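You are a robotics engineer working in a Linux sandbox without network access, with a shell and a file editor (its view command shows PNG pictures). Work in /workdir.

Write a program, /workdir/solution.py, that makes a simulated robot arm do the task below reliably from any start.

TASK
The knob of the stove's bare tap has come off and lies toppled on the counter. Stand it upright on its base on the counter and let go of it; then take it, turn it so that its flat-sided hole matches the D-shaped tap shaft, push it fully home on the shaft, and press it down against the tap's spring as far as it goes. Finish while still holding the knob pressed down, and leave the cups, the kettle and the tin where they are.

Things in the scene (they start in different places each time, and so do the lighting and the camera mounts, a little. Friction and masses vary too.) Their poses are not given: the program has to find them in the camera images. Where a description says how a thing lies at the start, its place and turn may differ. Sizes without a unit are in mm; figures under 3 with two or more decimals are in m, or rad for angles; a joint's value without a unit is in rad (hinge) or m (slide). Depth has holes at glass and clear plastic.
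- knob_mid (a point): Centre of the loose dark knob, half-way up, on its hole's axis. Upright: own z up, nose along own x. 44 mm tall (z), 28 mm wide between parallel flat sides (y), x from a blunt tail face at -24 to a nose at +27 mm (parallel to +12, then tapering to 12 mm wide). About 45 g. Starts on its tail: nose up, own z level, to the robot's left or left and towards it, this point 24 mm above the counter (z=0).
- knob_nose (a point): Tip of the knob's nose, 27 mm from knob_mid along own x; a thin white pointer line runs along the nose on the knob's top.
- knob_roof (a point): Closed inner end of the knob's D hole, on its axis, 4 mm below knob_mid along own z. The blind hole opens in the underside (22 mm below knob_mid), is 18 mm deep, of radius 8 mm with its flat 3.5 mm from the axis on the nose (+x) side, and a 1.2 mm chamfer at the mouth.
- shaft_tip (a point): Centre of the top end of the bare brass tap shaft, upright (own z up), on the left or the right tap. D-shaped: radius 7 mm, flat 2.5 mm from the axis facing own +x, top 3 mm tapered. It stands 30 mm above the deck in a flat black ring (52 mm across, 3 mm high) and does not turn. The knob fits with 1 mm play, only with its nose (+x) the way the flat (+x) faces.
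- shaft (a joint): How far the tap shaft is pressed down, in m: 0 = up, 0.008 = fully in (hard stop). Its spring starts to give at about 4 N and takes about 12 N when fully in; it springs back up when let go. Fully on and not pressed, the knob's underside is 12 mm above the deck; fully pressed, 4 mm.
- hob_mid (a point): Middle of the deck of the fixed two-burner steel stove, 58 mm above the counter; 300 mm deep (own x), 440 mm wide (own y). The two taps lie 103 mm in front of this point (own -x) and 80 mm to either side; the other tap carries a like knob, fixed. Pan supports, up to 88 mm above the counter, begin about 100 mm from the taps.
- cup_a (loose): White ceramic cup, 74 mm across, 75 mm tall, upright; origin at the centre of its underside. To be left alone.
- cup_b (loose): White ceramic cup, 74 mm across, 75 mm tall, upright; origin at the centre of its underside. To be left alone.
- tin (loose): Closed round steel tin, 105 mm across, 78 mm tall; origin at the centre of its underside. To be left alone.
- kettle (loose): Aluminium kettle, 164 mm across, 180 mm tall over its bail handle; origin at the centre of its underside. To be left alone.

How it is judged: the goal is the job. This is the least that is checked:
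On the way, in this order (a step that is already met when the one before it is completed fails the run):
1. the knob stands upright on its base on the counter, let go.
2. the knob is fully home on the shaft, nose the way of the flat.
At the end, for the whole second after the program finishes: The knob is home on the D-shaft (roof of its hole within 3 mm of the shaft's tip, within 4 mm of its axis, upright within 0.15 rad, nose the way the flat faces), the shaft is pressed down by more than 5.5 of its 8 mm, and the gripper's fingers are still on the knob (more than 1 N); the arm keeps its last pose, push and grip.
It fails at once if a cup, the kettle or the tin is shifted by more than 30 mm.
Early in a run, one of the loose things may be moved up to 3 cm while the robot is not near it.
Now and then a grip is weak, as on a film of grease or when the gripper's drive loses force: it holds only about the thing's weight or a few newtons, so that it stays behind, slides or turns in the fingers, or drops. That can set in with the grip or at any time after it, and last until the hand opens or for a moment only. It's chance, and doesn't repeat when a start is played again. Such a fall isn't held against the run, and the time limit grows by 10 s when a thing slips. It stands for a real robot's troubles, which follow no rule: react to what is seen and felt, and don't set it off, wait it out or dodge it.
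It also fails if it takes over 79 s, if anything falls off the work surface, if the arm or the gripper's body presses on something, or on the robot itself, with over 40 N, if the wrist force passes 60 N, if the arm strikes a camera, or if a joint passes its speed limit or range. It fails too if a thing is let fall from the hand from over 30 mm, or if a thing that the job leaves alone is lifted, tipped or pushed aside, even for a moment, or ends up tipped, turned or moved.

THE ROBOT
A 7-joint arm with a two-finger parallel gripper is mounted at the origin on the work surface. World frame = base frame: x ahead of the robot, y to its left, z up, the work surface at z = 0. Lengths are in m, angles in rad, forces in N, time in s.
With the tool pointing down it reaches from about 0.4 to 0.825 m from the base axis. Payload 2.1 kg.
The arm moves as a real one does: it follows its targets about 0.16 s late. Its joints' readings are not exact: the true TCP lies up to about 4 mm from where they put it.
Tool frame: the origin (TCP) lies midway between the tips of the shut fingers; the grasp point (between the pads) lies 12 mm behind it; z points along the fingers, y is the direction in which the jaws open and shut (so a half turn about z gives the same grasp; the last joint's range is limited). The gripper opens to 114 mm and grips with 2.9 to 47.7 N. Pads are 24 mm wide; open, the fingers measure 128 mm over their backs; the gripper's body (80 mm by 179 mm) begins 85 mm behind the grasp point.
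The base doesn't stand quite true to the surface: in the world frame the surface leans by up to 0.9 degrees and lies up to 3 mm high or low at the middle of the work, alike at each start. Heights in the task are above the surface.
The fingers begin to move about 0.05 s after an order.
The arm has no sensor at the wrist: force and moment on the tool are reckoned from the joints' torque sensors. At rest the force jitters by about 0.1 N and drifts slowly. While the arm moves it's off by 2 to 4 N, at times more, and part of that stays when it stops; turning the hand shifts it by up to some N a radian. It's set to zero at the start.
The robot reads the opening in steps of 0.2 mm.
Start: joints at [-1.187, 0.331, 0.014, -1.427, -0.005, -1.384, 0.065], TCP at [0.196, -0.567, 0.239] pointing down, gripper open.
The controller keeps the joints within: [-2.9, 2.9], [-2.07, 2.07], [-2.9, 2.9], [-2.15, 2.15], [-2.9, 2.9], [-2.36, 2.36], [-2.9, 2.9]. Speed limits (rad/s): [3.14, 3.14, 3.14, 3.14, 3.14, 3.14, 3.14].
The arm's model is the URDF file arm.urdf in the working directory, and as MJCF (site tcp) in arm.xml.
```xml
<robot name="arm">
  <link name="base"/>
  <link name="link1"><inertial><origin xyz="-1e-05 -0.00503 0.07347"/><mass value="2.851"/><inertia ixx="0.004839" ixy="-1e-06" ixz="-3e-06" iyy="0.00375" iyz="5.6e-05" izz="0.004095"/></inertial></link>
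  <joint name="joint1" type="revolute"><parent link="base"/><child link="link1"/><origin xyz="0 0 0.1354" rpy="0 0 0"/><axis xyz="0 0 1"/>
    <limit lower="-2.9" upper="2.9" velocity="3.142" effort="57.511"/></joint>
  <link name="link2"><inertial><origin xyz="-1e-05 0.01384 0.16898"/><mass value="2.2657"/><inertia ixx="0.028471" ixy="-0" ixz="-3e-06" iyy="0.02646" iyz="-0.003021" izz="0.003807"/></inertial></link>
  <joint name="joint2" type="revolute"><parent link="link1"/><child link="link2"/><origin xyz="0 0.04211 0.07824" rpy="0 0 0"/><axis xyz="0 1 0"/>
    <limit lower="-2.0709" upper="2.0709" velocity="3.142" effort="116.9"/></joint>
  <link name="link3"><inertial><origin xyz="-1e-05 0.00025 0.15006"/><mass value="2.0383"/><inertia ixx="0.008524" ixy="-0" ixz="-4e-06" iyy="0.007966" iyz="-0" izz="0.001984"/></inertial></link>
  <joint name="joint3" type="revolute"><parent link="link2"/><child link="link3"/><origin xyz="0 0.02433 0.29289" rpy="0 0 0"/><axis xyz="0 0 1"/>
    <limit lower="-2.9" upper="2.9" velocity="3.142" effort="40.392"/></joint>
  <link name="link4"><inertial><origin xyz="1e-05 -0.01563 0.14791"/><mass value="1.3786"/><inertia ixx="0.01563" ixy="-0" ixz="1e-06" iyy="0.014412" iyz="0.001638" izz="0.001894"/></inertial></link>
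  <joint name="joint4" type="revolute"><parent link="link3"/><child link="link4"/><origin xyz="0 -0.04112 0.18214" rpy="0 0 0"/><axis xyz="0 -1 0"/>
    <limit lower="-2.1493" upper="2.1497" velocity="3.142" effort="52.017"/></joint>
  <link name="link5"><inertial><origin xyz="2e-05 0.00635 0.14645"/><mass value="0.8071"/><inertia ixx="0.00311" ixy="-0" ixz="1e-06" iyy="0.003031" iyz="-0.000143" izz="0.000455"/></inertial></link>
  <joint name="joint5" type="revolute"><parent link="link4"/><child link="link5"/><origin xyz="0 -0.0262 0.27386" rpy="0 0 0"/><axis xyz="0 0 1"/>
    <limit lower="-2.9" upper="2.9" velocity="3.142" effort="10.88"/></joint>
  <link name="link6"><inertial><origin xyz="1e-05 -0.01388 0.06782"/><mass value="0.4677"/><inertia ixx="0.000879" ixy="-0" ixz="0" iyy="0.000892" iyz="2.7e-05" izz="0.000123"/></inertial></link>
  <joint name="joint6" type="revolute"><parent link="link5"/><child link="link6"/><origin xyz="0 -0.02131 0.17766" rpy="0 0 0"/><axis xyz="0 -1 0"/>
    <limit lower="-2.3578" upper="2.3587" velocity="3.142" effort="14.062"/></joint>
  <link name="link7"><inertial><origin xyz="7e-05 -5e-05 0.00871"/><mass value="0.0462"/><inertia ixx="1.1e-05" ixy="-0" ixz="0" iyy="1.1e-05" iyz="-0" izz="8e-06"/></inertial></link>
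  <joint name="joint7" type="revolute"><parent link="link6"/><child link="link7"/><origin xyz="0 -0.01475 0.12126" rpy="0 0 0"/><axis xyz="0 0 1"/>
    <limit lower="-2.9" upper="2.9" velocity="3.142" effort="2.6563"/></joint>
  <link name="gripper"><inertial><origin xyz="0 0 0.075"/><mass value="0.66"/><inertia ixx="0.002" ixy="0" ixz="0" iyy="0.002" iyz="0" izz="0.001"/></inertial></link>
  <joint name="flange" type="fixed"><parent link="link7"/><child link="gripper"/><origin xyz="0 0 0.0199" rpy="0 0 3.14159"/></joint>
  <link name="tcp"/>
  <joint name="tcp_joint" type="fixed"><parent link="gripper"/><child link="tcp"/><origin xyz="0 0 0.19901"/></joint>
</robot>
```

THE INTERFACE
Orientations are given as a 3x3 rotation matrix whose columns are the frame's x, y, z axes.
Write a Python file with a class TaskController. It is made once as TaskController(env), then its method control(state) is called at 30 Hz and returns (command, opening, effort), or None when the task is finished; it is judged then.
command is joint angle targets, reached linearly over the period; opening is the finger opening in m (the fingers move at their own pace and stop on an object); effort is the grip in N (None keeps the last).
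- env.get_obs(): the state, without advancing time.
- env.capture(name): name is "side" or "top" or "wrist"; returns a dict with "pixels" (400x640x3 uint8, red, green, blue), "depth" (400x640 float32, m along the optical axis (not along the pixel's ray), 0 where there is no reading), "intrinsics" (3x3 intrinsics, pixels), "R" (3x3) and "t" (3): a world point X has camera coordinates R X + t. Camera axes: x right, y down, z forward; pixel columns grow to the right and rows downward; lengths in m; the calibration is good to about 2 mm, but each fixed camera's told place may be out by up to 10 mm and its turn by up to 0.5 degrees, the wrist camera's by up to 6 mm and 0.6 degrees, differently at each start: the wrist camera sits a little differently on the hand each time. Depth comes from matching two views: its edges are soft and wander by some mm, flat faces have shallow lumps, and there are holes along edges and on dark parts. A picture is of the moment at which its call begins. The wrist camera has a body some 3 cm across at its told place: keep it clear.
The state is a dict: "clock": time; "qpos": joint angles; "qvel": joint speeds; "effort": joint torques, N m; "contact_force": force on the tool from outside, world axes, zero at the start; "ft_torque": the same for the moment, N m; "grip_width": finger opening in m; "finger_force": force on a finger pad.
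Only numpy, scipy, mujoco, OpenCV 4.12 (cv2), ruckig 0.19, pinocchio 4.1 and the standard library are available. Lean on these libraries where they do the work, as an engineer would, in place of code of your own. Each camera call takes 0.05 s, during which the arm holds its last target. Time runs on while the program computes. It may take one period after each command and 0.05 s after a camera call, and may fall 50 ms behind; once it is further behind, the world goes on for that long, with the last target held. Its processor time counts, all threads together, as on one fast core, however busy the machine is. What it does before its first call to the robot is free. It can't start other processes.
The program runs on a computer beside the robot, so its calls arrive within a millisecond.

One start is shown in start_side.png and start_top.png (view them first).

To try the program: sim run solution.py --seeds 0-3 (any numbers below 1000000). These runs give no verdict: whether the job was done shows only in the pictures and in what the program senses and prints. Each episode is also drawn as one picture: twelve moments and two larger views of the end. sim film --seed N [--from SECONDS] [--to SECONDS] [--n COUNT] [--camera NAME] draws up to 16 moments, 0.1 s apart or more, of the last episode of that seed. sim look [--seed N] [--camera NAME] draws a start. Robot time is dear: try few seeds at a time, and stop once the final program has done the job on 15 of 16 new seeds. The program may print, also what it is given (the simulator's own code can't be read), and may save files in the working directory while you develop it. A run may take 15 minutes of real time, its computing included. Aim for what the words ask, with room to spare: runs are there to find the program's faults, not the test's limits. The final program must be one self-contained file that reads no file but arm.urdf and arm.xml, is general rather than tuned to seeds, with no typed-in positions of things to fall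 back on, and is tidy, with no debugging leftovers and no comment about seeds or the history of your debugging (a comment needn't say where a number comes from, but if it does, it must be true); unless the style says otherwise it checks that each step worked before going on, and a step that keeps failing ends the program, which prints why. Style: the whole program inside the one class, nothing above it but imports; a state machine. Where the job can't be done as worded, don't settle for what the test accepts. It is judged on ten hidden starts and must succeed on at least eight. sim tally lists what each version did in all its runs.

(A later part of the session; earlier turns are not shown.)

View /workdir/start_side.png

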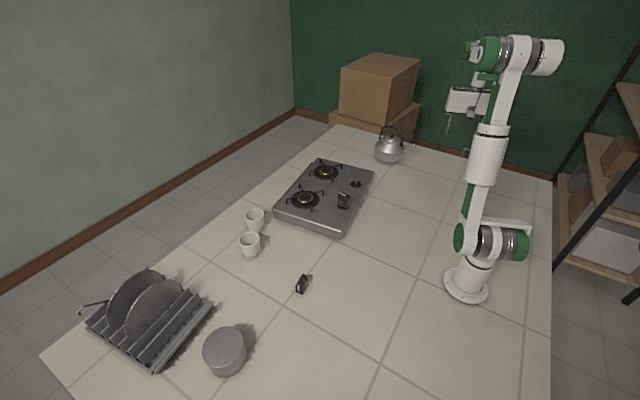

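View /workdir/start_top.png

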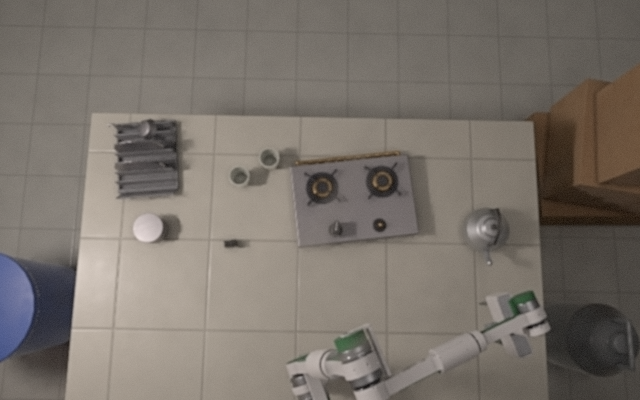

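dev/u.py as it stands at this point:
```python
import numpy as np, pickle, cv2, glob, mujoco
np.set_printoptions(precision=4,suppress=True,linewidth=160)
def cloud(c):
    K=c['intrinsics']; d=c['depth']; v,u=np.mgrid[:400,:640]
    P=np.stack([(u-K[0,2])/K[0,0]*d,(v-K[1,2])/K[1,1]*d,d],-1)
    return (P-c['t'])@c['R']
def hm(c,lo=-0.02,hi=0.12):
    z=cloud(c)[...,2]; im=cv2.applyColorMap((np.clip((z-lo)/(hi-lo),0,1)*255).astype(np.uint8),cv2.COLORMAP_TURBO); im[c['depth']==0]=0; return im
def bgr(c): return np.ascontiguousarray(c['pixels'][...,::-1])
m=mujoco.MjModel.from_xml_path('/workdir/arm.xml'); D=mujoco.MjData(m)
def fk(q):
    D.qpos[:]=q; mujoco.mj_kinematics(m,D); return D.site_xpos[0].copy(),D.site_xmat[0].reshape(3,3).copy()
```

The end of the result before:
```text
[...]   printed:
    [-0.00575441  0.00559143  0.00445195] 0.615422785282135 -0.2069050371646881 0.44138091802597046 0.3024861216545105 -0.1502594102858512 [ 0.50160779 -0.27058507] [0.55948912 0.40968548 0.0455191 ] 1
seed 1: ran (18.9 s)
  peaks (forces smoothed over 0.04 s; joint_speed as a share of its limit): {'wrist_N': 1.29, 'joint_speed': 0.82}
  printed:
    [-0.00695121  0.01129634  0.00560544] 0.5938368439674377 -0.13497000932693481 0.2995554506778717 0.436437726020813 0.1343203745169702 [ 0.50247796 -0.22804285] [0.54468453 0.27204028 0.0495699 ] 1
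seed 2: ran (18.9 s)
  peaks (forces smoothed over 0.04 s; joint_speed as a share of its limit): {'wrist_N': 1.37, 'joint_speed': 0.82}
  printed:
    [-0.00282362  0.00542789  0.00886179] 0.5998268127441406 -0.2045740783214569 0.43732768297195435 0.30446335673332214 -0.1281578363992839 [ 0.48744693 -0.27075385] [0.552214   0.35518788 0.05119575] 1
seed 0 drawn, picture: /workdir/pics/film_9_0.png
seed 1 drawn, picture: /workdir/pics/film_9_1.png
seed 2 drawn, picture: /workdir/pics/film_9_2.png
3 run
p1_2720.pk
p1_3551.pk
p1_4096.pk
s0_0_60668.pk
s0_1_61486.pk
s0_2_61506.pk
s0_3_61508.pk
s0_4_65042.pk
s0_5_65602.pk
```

```bash
cd /workdir/dev; cat > v1.py <<'E'
from u import *
caps,log=pickle.load(open('../data/p1_4096.pk','rb'))
ims=[bgr(c) for c in caps if c['tag'] in('s200','s115','s115off','s140_90','s140_-90','k160','k75','f28','f0')]
cv2.imwrite('../pics/a.png',np.vstack([np.hstack(ims[i:i+3]) for i in (0,3,6)]))
ims=[hm(c,-.01,.13) for c in caps if c['tag'] in('s200','s115','s115off','s140_90','s140_-90','k160','k75','f28','f0')]
cv2.imwrite('../pics/b.png',np.vstack([np.hstack(ims[i:i+3]) for i in (0,3,6)]))
for c in caps[3:]:
    p,R=fk(c['st']['qpos']); pc,Rc=fk(c['cmd']); print(c['tag'],(p-pc)*1e3,c['st']['contact_force'],c['st']['grip_width'],R.T@(-c['R'].T@c['t']-p),(R.T@c['R'].T)[:,2],(c['st']['qpos']-c['cmd'])*1e3)
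for st,q,o in log[::8]: print(round(st['clock'],2),(fk(st['qpos'])[0]-fk(q)[0])*1e3,st['contact_force'],round(st['grip_width'],4),st['finger_force'])
E
python v1.py
```

View /workdir/pics/a.png

View /workdir/pics/b.png

```text
w0 [0. 0. 0.] [0. 0. 0.] 0.113471 [ 0.0663 -0.0014 -0.1793] [-0.2236 -0.0006  0.9747] [0. 0. 0. 0. 0. 0. 0.]
s200 [ 0.0189  0.0541 -0.0504] [-6.1313 -1.9901 -0.9771] 0.113471 [ 0.0663 -0.0015 -0.1793] [-0.2236 -0.0005  0.9747] [-0.5524 -0.0144  0.7049 -0.0951 -0.0473 -0.0323 -0.1372]
s115 [ 0.0842 -0.0187  0.1851] [-7.3138 -2.2894 -0.4129] 0.113471 [ 0.0663 -0.0015 -0.1793] [-0.2236 -0.0005  0.9747] [-0.0068 -0.1413  0.0529  0.2622 -0.0234 -0.2277 -0.376 ]
s115b [ 0.0842 -0.0187  0.1851] [-7.3138 -2.2894 -0.4129] 0.113471 [ 0.0662 -0.0015 -0.1792] [-0.2237 -0.0006  0.9747] [-0.0068 -0.1413  0.0529  0.2622 -0.0234 -0.2277 -0.376 ]
s115off [-0.2438 -0.1058 -0.033 ] [-7.1563 -3.2245 -0.7161] 0.113471 [ 0.0663 -0.0015 -0.1793] [-0.2236 -0.0005  0.9747] [ 0.3847  0.1398 -0.7283  0.0494 -0.0642 -0.37    0.0481]
s140_90 [-0.1841  0.3495 -0.0298] [ -4.8327 -11.8211  -0.1088] 0.113471 [ 0.0663 -0.0015 -0.1793] [-0.2236 -0.0005  0.9747] [-0.1456 -0.0318  0.5713 -0.0723  0.0163 -0.9639 -0.1583]
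s140_-90 [ 0.0307  0.0683 -0.0128] [1.162  0.0135 0.0279] 0.113471 [ 0.0663 -0.0015 -0.1793] [-0.2236 -0.0006  0.9747] [ 0.1641  0.0205  0.0017 -0.0077 -0.0623 -0.0065  1.594 ]
k160 [-0.2546  0.4157  0.1446] [-8.4366 -6.2428 -0.235 ] 0.113471 [ 0.0663 -0.0015 -0.1793] [-0.2236 -0.0005  0.9747] [ 0.3807 -0.4084  0.3076 -0.2732  0.09    0.3771 -0.4742]
k75 [0.0685 0.2491 0.2969] [ -4.61   -11.6895  -0.3085] 0.113471 [ 0.0663 -0.0015 -0.1793] [-0.2236 -0.0005  0.9747] [ 0.1866 -0.1101  0.0336  0.5388  0.003  -0.2813 -0.0934]
f28 [-0.0092 -0.0419 -0.1375] [ -4.4609 -11.0752  -0.5836] 0.02796 [ 0.0663 -0.0015 -0.1793] [-0.2236 -0.0005  0.9747] [-0.0724  0.203   0.0331  0.0127  0.0067 -0.0358 -0.0841]
f0 [ 0.0035 -0.0437 -0.1206] [ -4.4655 -11.4399  -0.7871] 0.000466 [ 0.0663 -0.0015 -0.1793] [-0.2236 -0.0006  0.9747] [-0.0713  0.1836  0.0129  0.0189  0.0155 -0.0221 -0.0858]
0.0 [-0.0103 -0.01    0.0012] [0. 0. 0.] 0.1135 0.0
0.47 [-6.0734 -5.2312  0.604 ] [-1.1953 -1.0593 -0.6195] 0.1135 0.0
0.73 [-21.0814 -19.9479   2.3932] [-0.3661  0.4321 -1.1909] 0.1135 0.0
1.0 [-36.0911 -35.2887   4.4818] [-2.2449 -0.0899 -0.73  ] 0.1135 0.0
1.27 [-44.8833 -44.3429   5.8214] [-3.0604 -0.096   0.0188] 0.1135 0.0
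1.53 [-43.7647 -43.2702   5.8264] [-5.6948 -0.4149 -0.4789] 0.1135 0.0
1.8 [-33.6472 -29.6924   5.1126] [-5.0437 -1.65   -0.7413] 0.1135 0.0
2.07 [-18.1932 -12.8393   2.543 ] [-6.558  -1.8648 -1.5827] 0.1135 0.0
2.33 [-3.5588 -1.5302  0.6479] [-6.2162 -1.2745 -0.9723] 0.1135 0.0
2.6 [-0.1999  0.1456 -0.0194] [-6.3982 -1.7382 -0.8301] 0.1135 0.0
2.87 [ 0.0198  0.0464 -0.0328] [-6.5732 -1.9394 -0.8837] 0.1135 0.0
3.18 [ 0.3645 -0.1359  9.9622] [-6.2329 -2.2169 -0.8788] 0.1135 0.0
3.45 [ 0.8866 -0.3592 27.8362] [-7.1645 -1.4612  1.1457] 0.1135 0.0
3.72 [ 0.5401 -0.2032 21.2607] [-6.9735 -2.5863 -1.1687] 0.1135 0.0
3.98 [ 0.277  -0.0948  3.1063] [-7.8387 -2.4649  0.0648] 0.1135 0.0
4.25 [ 0.1944 -0.0774  0.4596] [-7.0711 -2.1108  0.2243] 0.1135 0.0
4.62 [ 0.8332 -0.0107  0.076 ] [-7.531  -2.6552 -0.2974] 0.1135 0.0
4.88 [16.8984  0.8179 -2.3073] [-7.0877 -2.6834 -0.6188] 0.1135 0.0
5.15 [16.2535  0.1705 -0.5132] [-7.9591 -3.3502 -0.2824] 0.1135 0.0
5.42 [-0.4293 -1.4576  0.1846] [-7.4339 -2.9428 -0.402 ] 0.1135 0.0
5.68 [-0.3085 -0.0689  0.0011] [-7.1375 -3.4613 -0.4829] 0.1135 0.0
6.0 [-4.0161 -0.0917 -1.9237] [-6.8052 -3.2597 -0.5809] 0.1135 0.0
6.27 [-27.9645  -2.3337 -11.8532] [-8.3885 -3.1612 -1.673 ] 0.1135 0.0
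6.53 [-3.3522  0.0232 -1.7311] [-7.6893 -3.4233 -0.6818] 0.1135 0.0
6.8 [ 0.1892  0.2986 -0.0747] [-9.0476 -2.5441 -0.9534] 0.1135 0.0
7.07 [ 0.332   0.249  -0.0695] [-9.1981 -4.4327 -0.8696] 0.1135 0.0
7.33 [-0.0208  0.3983 -0.0724] [-8.8822 -8.6209 -1.1121] 0.1135 0.0
7.6 [-1.7001  1.1593 -0.0634] [ -5.1502 -11.1619  -0.9427] 0.1135 0.0
7.87 [-1.7583  1.152  -0.0579] [ -4.3443 -12.0188  -0.1394] 0.1135 0.0
8.13 [-0.5406  0.5476 -0.0181] [ -4.4303 -11.7342  -0.5489] 0.1135 0.0
8.45 [-0.0345  0.255  -0.0226] [ -5.0496 -11.773    0.4369] 0.1135 0.0
8.72 [ 0.165   0.3668 -0.0306] [ -5.2185 -12.0958  -0.2443] 0.1135 0.0
8.98 [ 0.1781  0.3595 -0.0163] [ -6.8537 -11.5324   0.0265] 0.1135 0.0
9.25 [ 0.1785  0.374  -0.0259] [-8.0449 -8.7037 -0.1003] 0.1135 0.0
9.52 [ 0.1787  0.3625 -0.0305] [-8.6482 -4.9457 -0.7465] 0.1135 0.0
9.78 [ 0.1813  0.3515 -0.0202] [-5.9197 -1.5624 -0.6048] 0.1135 0.0
10.05 [ 0.1852  0.3498 -0.0187] [-2.3165  1.6613 -0.2103] 0.1135 0.0
10.32 [ 0.1779  0.3458 -0.0274] [ 0.1326 -0.4014 -0.0509] 0.1135 0.0
10.58 [ 0.1311  0.2945 -0.0234] [ 0.8408  0.1833 -0.4596] 0.1135 0.0
10.85 [ 0.0482  0.0695 -0.0071] [1.0833 0.0263 0.0626] 0.1135 0.0
11.17 [ 0.0379  0.0547 -2.1311] [ 0.7721 -0.1387 -0.1205] 0.1135 0.0
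11.43 [ -0.5219   0.202  -32.3891] [ 0.9124  0.5672 -2.0802] 0.1135 0.0
11.7 [  0.6285  -0.6054 -10.9699] [-1.1254  0.428  -0.7311] 0.1135 0.0
11.97 [ -1.9859 -23.759   -0.0359] [-1.5121 -0.0101 -1.7867] 0.1135 0.0
12.23 [ -5.7384 -79.47     5.2672] [-3.2245 -1.1241  0.4112] 0.1135 0.0
12.5 [  -6.3445 -122.6573    8.3642] [-3.9947 -0.9371 -0.4197] 0.1135 0.0
12.77 [  -9.1997 -127.2705    8.9359] [-5.8451 -1.8392 -1.2342] 0.1135 0.0
13.03 [ -5.7915 -88.9533   7.3978] [-7.3353 -3.7059 -0.7043] 0.1135 0.0
13.3 [ -4.2183 -32.2118   3.5075] [-8.5274 -5.5224 -0.7387] 0.1135 0.0
13.57 [-2.0818 -0.15    1.1159] [-8.7922 -6.4592 -0.5347] 0.1135 0.0
13.83 [-0.476   0.6718  0.3952] [-8.2834 -7.0393 -0.6888] 0.1135 0.0
14.15 [-0.1845  0.3031  0.8186] [-8.7754 -6.0021 -0.2416] 0.1135 0.0
14.42 [ 0.7757  0.9382 12.9966] [-8.2138 -6.7876  0.5048] 0.1135 0.0
14.68 [ 1.3349  1.5254 23.3954] [-8.8562 -7.4773 -0.6673] 0.1135 0.0
14.95 [ 1.2623  1.5509 20.9943] [-7.4019 -9.9172  0.0475] 0.1135 0.0
15.22 [1.1079 1.5196 8.7593] [ -5.4447 -11.9532  -0.1624] 0.1135 0.0
15.48 [0.8287 1.2931 1.8579] [ -6.1163 -12.0142  -0.1268] 0.1135 0.0
15.75 [0.1131 0.4632 0.461 ] [ -3.9029 -12.0244  -0.502 ] 0.1135 0.0
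16.07 [0.0586 0.0201 0.1378] [ -4.4615 -11.4828  -0.6629] 0.1032 0.0
16.33 [ 0.0383 -0.0107  0.0808] [ -4.7906 -11.3568  -0.2945] 0.0676 0.0
16.6 [-0.008  -0.0494 -0.1186] [ -4.4852 -11.3055  -0.32  ] 0.0322 0.0
16.87 [-0.0017 -0.0478 -0.1284] [ -4.5651 -11.0863  -0.7623] 0.028 0.0
17.18 [-0.0027 -0.0416 -0.1298] [ -4.5878 -11.3052  -0.5924] 0.0091 0.0
17.45 [-0.0102 -0.0433 -0.1463] [ -4.6602 -11.3615  -0.4604] 0.0005 0.0
```

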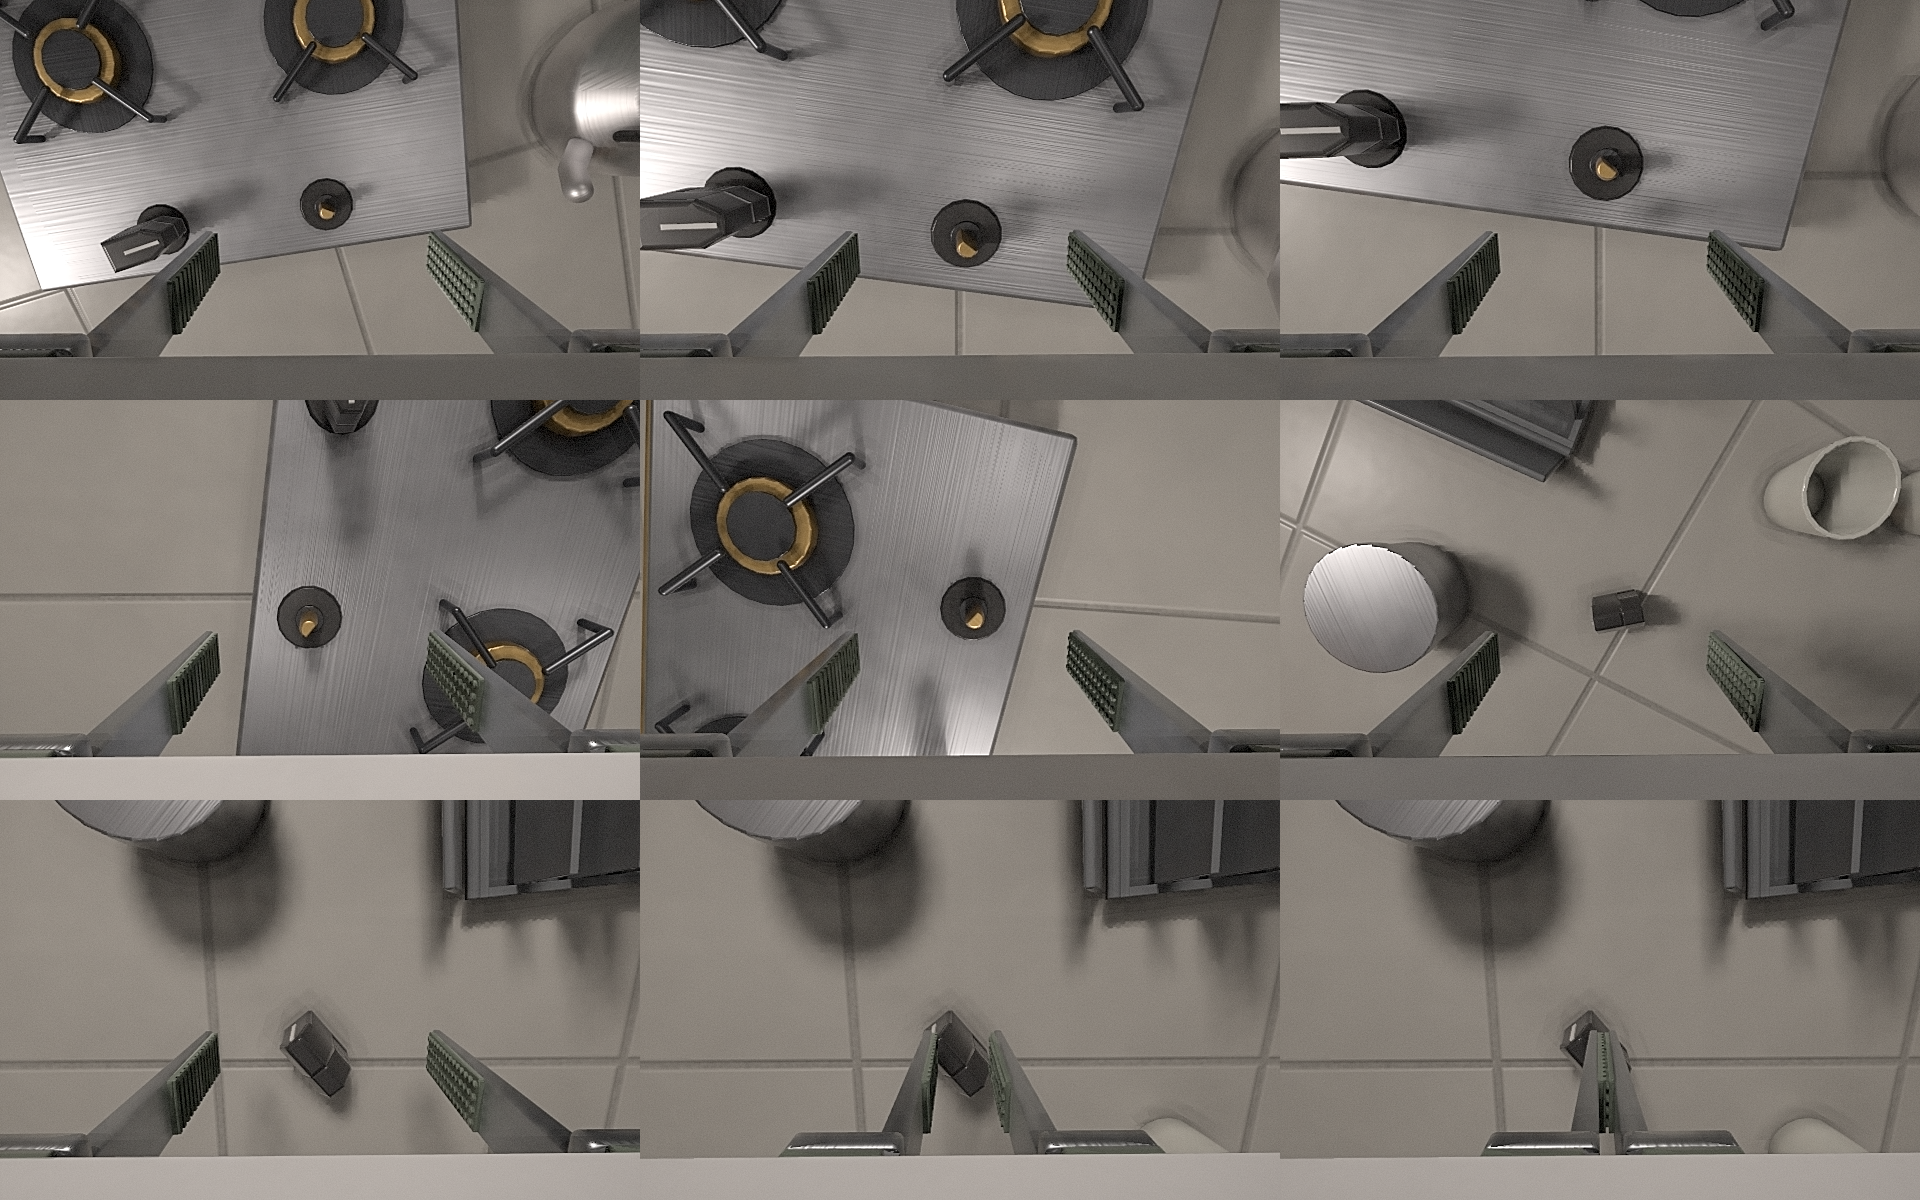

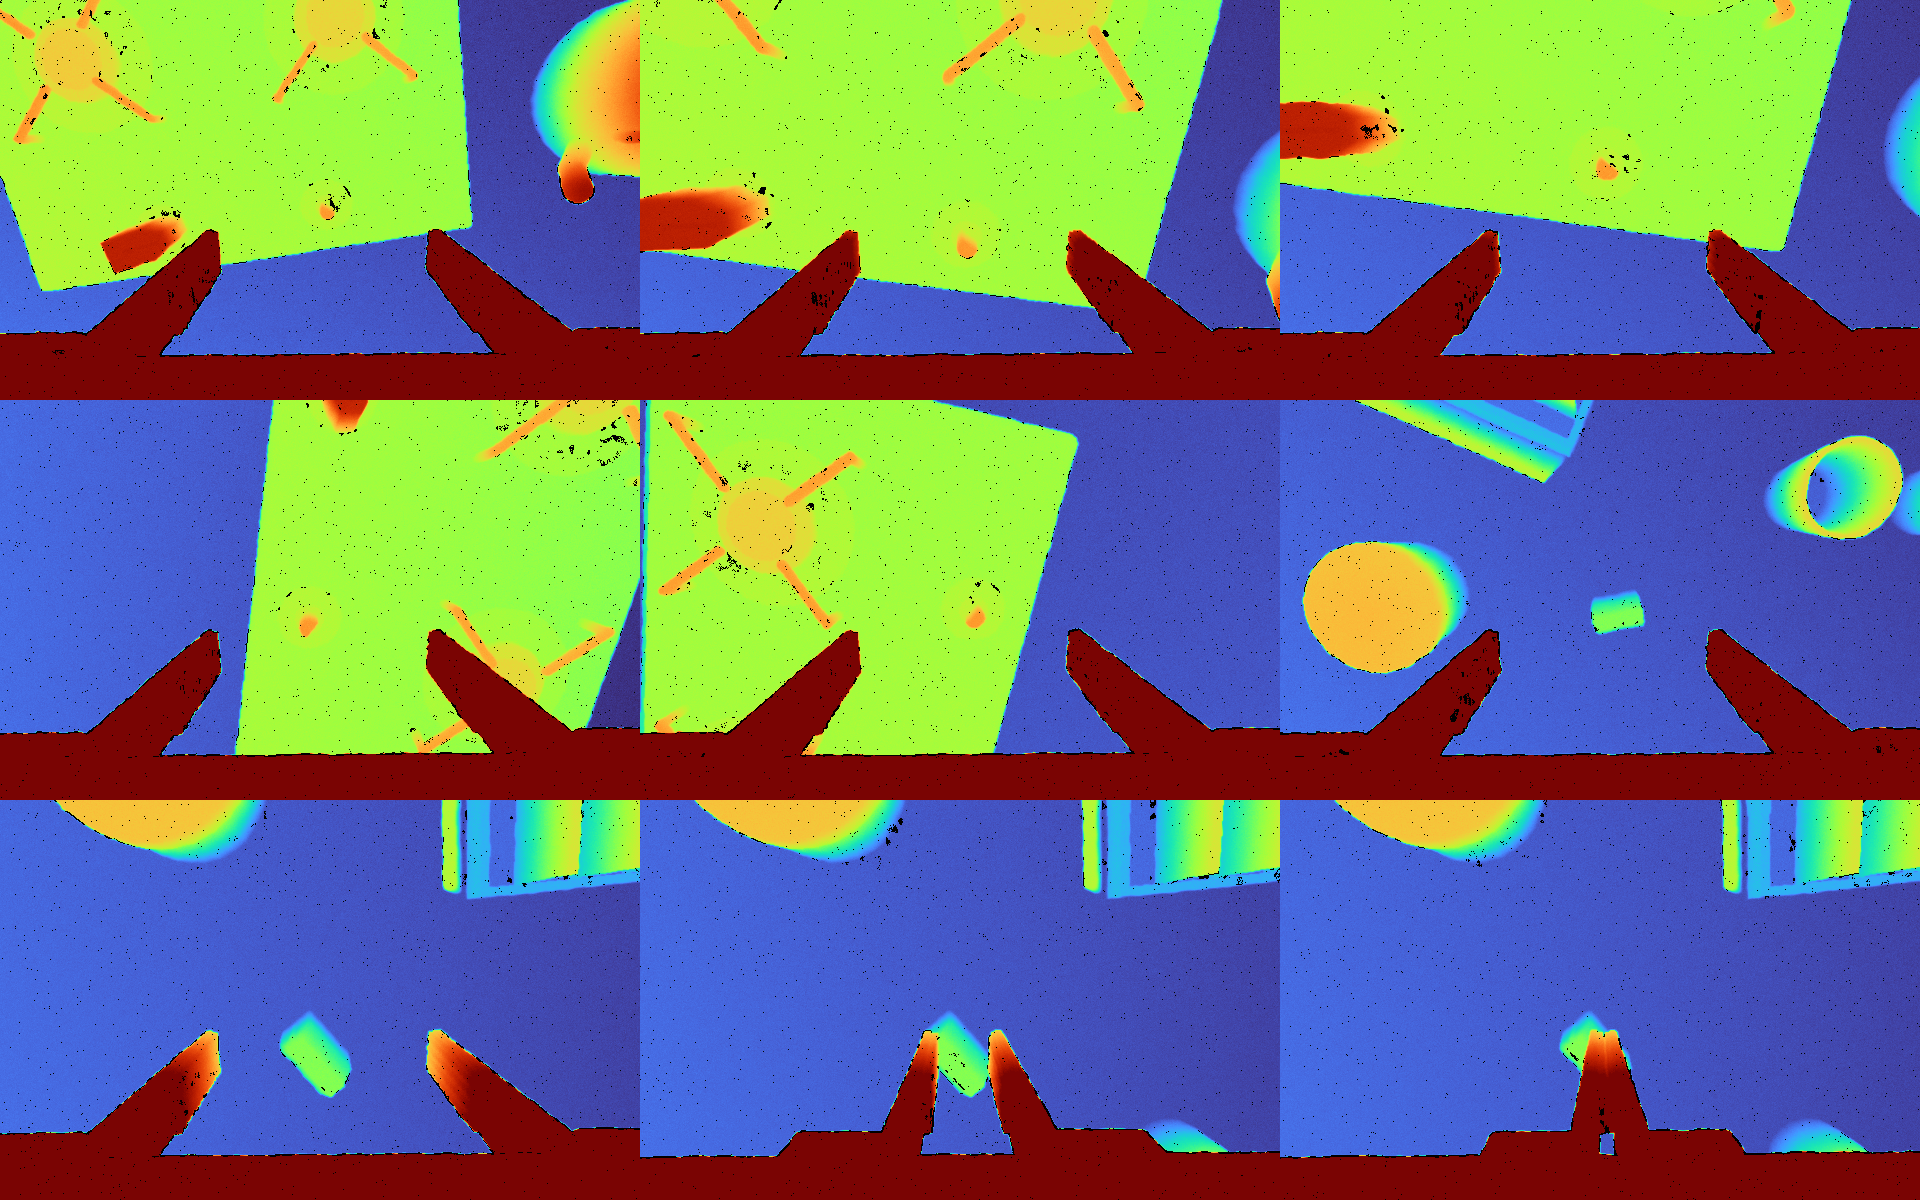

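```bash
cd /workdir/dev; cat > v2.py <<'E'
from u import *
rows=[]
for f in sorted(glob.glob('../data/p1_*')):
    caps,log=pickle.load(open(f,'rb')); C={c['tag']:c for c in caps}
    r=[]
    tap=fk(C['s115']['cmd'])[0]; kn=fk(C['k75']['cmd'])[0]
    for t,X,w in [(t,np.r_[tap[:2],.075],40) for t in('s115','s115off','s140_90','s140_-90')]+[(t,np.r_[kn[:2],.03],55) for t in('k160','k75')]:
        c=C[t]; x=c['intrinsics']@(c['R']@X+c['t']); u,v=(x[:2]/x[2]).astype(int)
        r.append(np.vstack([cv2.resize(im[v-w:v+w,u-w:u+w],(330,330),interpolation=cv2.INTER_CUBIC) for im in (bgr(c),)]))
    rows.append(np.hstack(r))
    for t in ('s200','s115','s140_90','s140_-90','k160','k75'):
        c=C[t]; P=cloud(c); X=tap if t[0]=='s' else kn; z0=.06 if t[0]=='s' else 0
        a=(c['depth']>0)&(np.linalg.norm(P[...,:2]-X[:2],axis=-1)<.12)&(abs(P[...,2]-z0)<.015)
        for i in range(4):
            A=np.dstack([P[...,:2]-X[:2],np.ones((400,640))]); co=np.linalg.lstsq(A[a],P[a][:,2],rcond=None)[0]; e=P[...,2]-A@co; a=a&(abs(e)<2.5*e[a].std())
        b=(c['depth']>0)&(np.linalg.norm(P[...,:2]-X[:2],axis=-1)<.035)&(e>.024)&(e<.06)
        print(t,co,e[a].std(),np.percentile(e[b],[50,80,95]),P[b].mean(0))
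cv2.imwrite('../pics/a.png',np.vstack(rows))
E
python v2.py
```

View /workdir/pics/a.png

View /workdir/pics/film_9_0.png

```text
s200 [-0.0114  0.0073  0.0601] 0.0007194288304780842 [0.0295 0.0303 0.0309] [ 0.5062 -0.2418  0.0888]
s115 [-0.0126  0.0067  0.0602] 0.0006490293630934538 [0.0296 0.0304 0.0309] [ 0.5051 -0.2422  0.0891]
s140_90 [-0.0125  0.0011  0.0602] 0.0006591863240081648 [0.0296 0.0303 0.0308] [ 0.5016 -0.2488  0.0891]
s140_-90 [-0.0069  0.0069  0.0602] 0.0006539394177445913 [0.0297 0.0304 0.031 ] [ 0.5116 -0.2456  0.089 ]
k160 [-0.013   0.0005  0.0032] 0.0006943373440700783 [0.0492 0.0509 0.0516] [0.5675 0.2582 0.0489]
k75 [-0.012  -0.0035  0.0032] 0.0006328883659035213 [0.0436 0.0503 0.0514] [0.5658 0.2554 0.0455]
s200 [-0.0079 -0.0005  0.0586] 0.000778771953637278 [0.0296 0.0303 0.0311] [ 0.4684 -0.2727  0.0878]
s115 [-0.0069 -0.001   0.0585] 0.0007197690666760482 [0.0297 0.0303 0.031 ] [ 0.4691 -0.273   0.0876]
s140_90 [-0.0056  0.0041  0.0585] 0.0006535549729329507 [0.0294 0.0302 0.0308] [ 0.472  -0.2757  0.0874]
s140_-90 [-0.0097  0.0033  0.0585] 0.0007387765965830061 [0.0295 0.0303 0.0309] [ 0.471  -0.2696  0.0876]
k160 [-0.007  -0.0042  0.0017] 0.0006954923100863747 [0.048  0.0509 0.0516] [0.5568 0.3638 0.0469]
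k75 [-0.005  -0.0011  0.0017] 0.0006311667660809723 [0.0482 0.0509 0.0516] [0.559 0.364 0.047]
s200 [-0.0073  0.0125  0.0602] 0.0007447232943583213 [0.0296 0.0303 0.0312] [ 0.489  -0.272   0.0892]
s115 [-0.0104  0.0124  0.0604] 0.0006798145711194263 [0.0297 0.0305 0.0311] [ 0.4893 -0.2737  0.0895]
s140_90 [-0.0185  0.0018  0.0603] 0.0006530485194566095 [0.0296 0.0304 0.0311] [ 0.4919 -0.2755  0.0895]
s140_-90 [0.0018 0.0063 0.0603] 0.0007017286872347608 [0.0297 0.0304 0.0309] [ 0.4911 -0.2708  0.0893]
k160 [-0.0148  0.0055  0.0034] 0.0006894246336589577 [0.0483 0.051  0.0518] [0.5547 0.3927 0.0486]
k75 [-0.0174 -0.0035  0.0036] 0.0006265800439242265 [0.0475 0.0511 0.0518] [0.5557 0.3935 0.0485]
```

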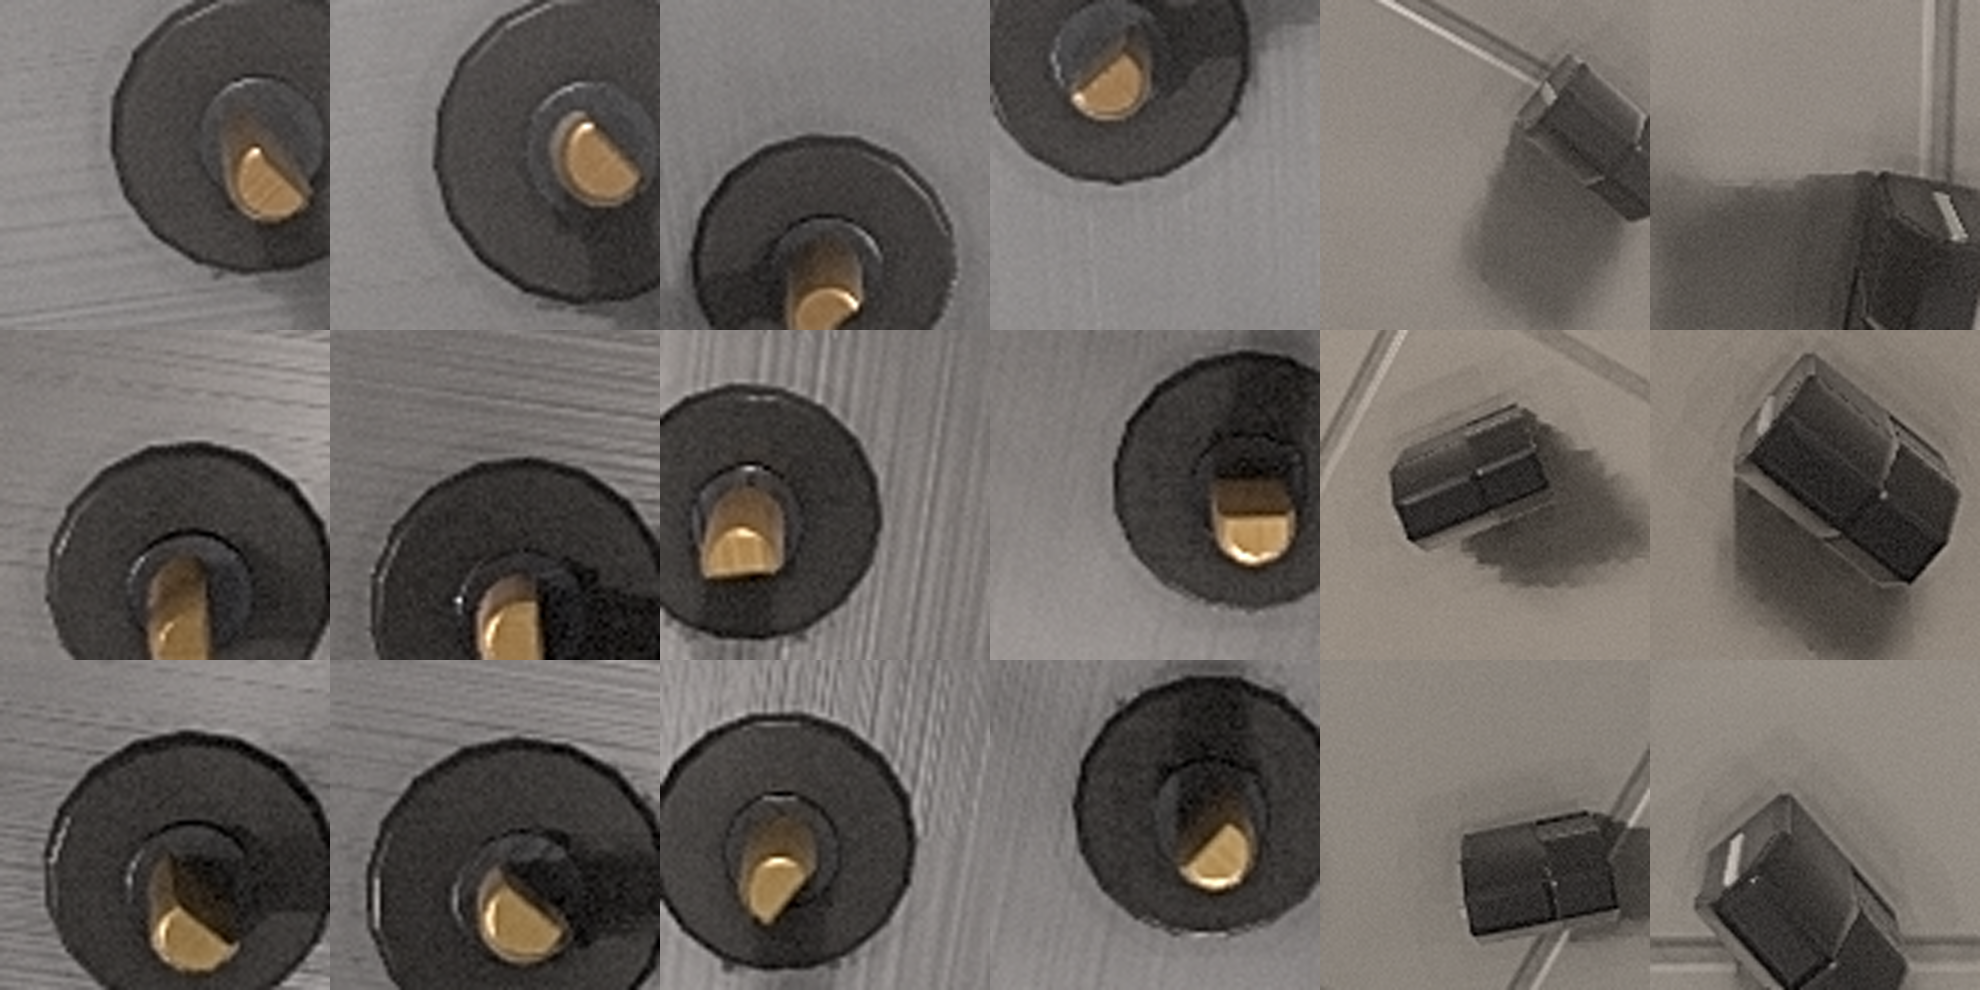

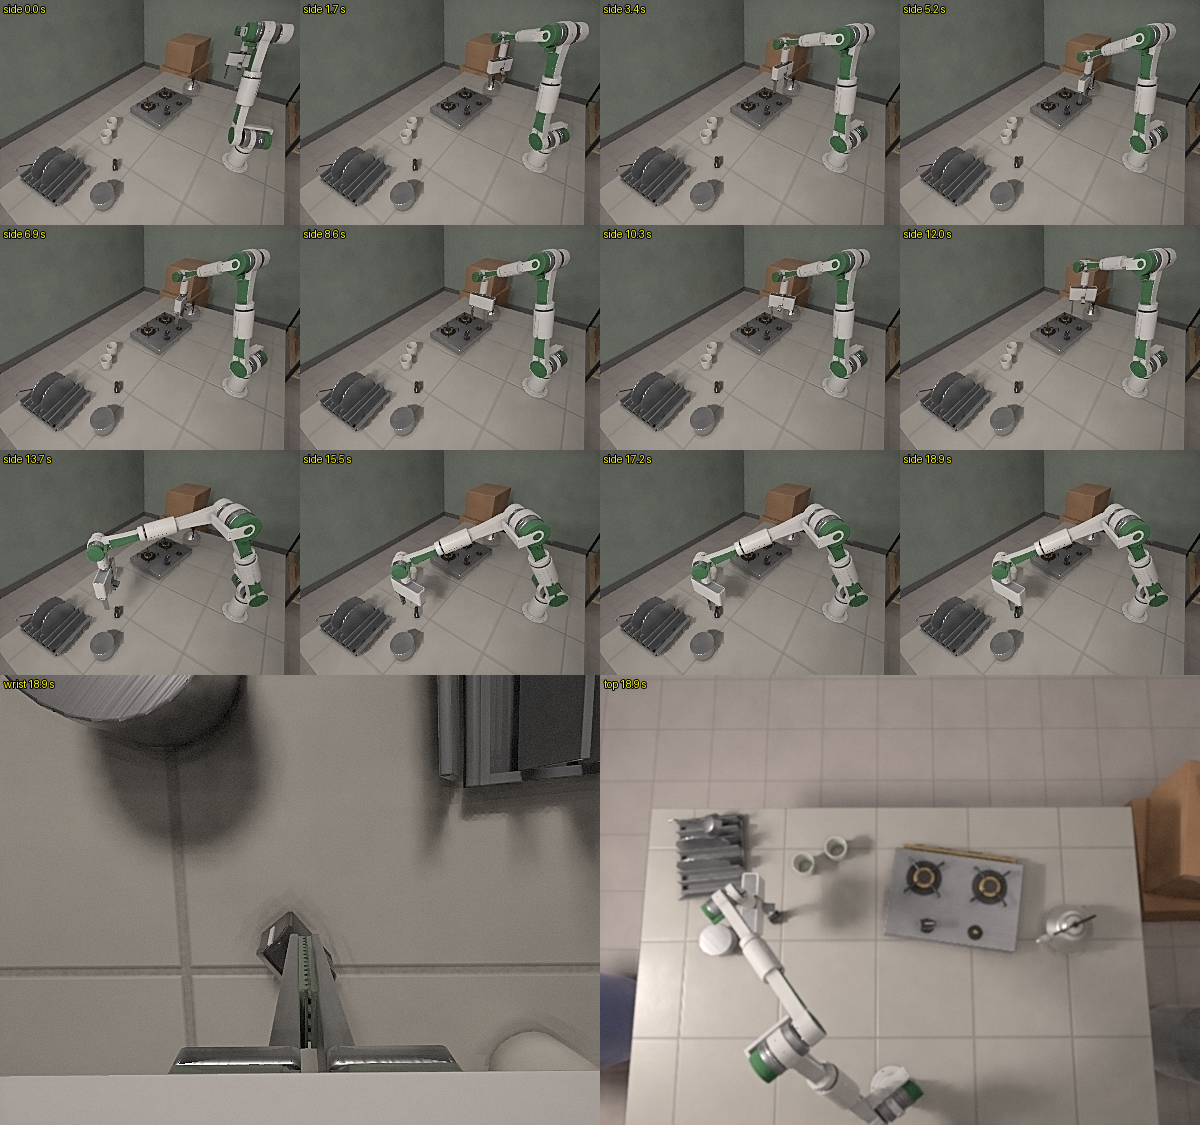

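```bash
cd /workdir/dev; cat > v3.py <<'E'
from u import *
def plot(P,a,b,rng,col=None,S=600):
    im=np.full((S,S,3),255,np.uint8); s=S/(rng[1]-rng[0])
    step=.01
    for g in np.arange(-.3,.3,step):
        c=(0,0,255) if abs(g)<1e-6 else (215,215,215)
        x=int((g-rng[0])*s); cv2.line(im,(x,0),(x,S),c); y=int((g-rng[2])*s); cv2.line(im,(0,y),(S,y),c)
    u=((P[:,a]-rng[0])*s).astype(int); v=((P[:,b]-rng[2])*s).astype(int); k=(u>=0)&(u<S-1)&(v>=0)&(v<S-1)
    for i in (0,1):
      for j in (0,1): im[v[k]+i,u[k]+j]=0 if col is None else col[k]
    return im
if __name__=='__main__':
  rows=[]
  for f in sorted(glob.glob('../data/p1_*')):
    caps,log=pickle.load(open(f,'rb')); C={c['tag']:c for c in caps}
    for t in('w0','s200','s140_90','k160'):
        c=C[t]; p,R=fk(c['st']['qpos']); P=((cloud(c)-p)@R)[c['depth']>0]; 
        a=(P[:,2]>-.03)&(P[:,2]<.02)&(abs(abs(P[:,1])-.06)<.015)&(abs(P[:,0])<.025)
        print(t,np.percentile(P[a,2],[80,90,95,98,99.5])*1e3,a.sum())
    rows.append(np.hstack([plot(P,0,2,(-.1,.1,-.18)),plot(P,1,2,(-.1,.1,-.18)),plot(P[(P[:,2]<.02)&(P[:,2]>-.03)],1,0,(-.1,.1,-.1))]))
  cv2.imwrite('../pics/a.png',np.vstack(rows[:2]))
  c=C['s115off']; cv2.imwrite('../pics/b.png',np.hstack([cv2.resize(bgr(c)[70:190,:140],None,fx=6,fy=6,interpolation=cv2.INTER_CUBIC),cv2.resize(bgr(C['k75'])[195:315,245:385],None,fx=6,fy=6,interpolation=cv2.INTER_CUBIC)]))
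E
python v3.py
```

View /workdir/pics/a.png

View /workdir/pics/b.png

```text
w0 [-9.6894 -6.3964 -2.874   3.6964 12.6074] 1969
s200 [-9.8609 -6.673  -3.6446  4.1547 10.1311] 1972
s140_90 [-9.5266 -6.2004 -1.8479  4.5181 11.2141] 2014
k160 [-9.7668 -6.2107 -2.4276  5.4263 11.486 ] 2000
w0 [-9.0711 -5.603  -2.4229  4.518  12.9615] 1940
s200 [-8.3556 -4.5671 -0.3724  8.6975 15.2126] 2032
s140_90 [-8.6119 -4.8451 -0.3825  6.5795 13.2201] 2124
k160 [-8.4183 -4.7949 -0.9648  6.0592 14.1854] 2070
w0 [-10.3264  -6.8474  -3.0238   5.5053  14.8318] 1882
s200 [-9.6553 -6.2891 -1.372   7.778  14.315 ] 1935
s140_90 [-9.8425 -6.3884 -2.2277  6.1662 14.6184] 1966
k160 [-9.7157 -6.6086 -1.959   8.62   16.4713] 1930
```

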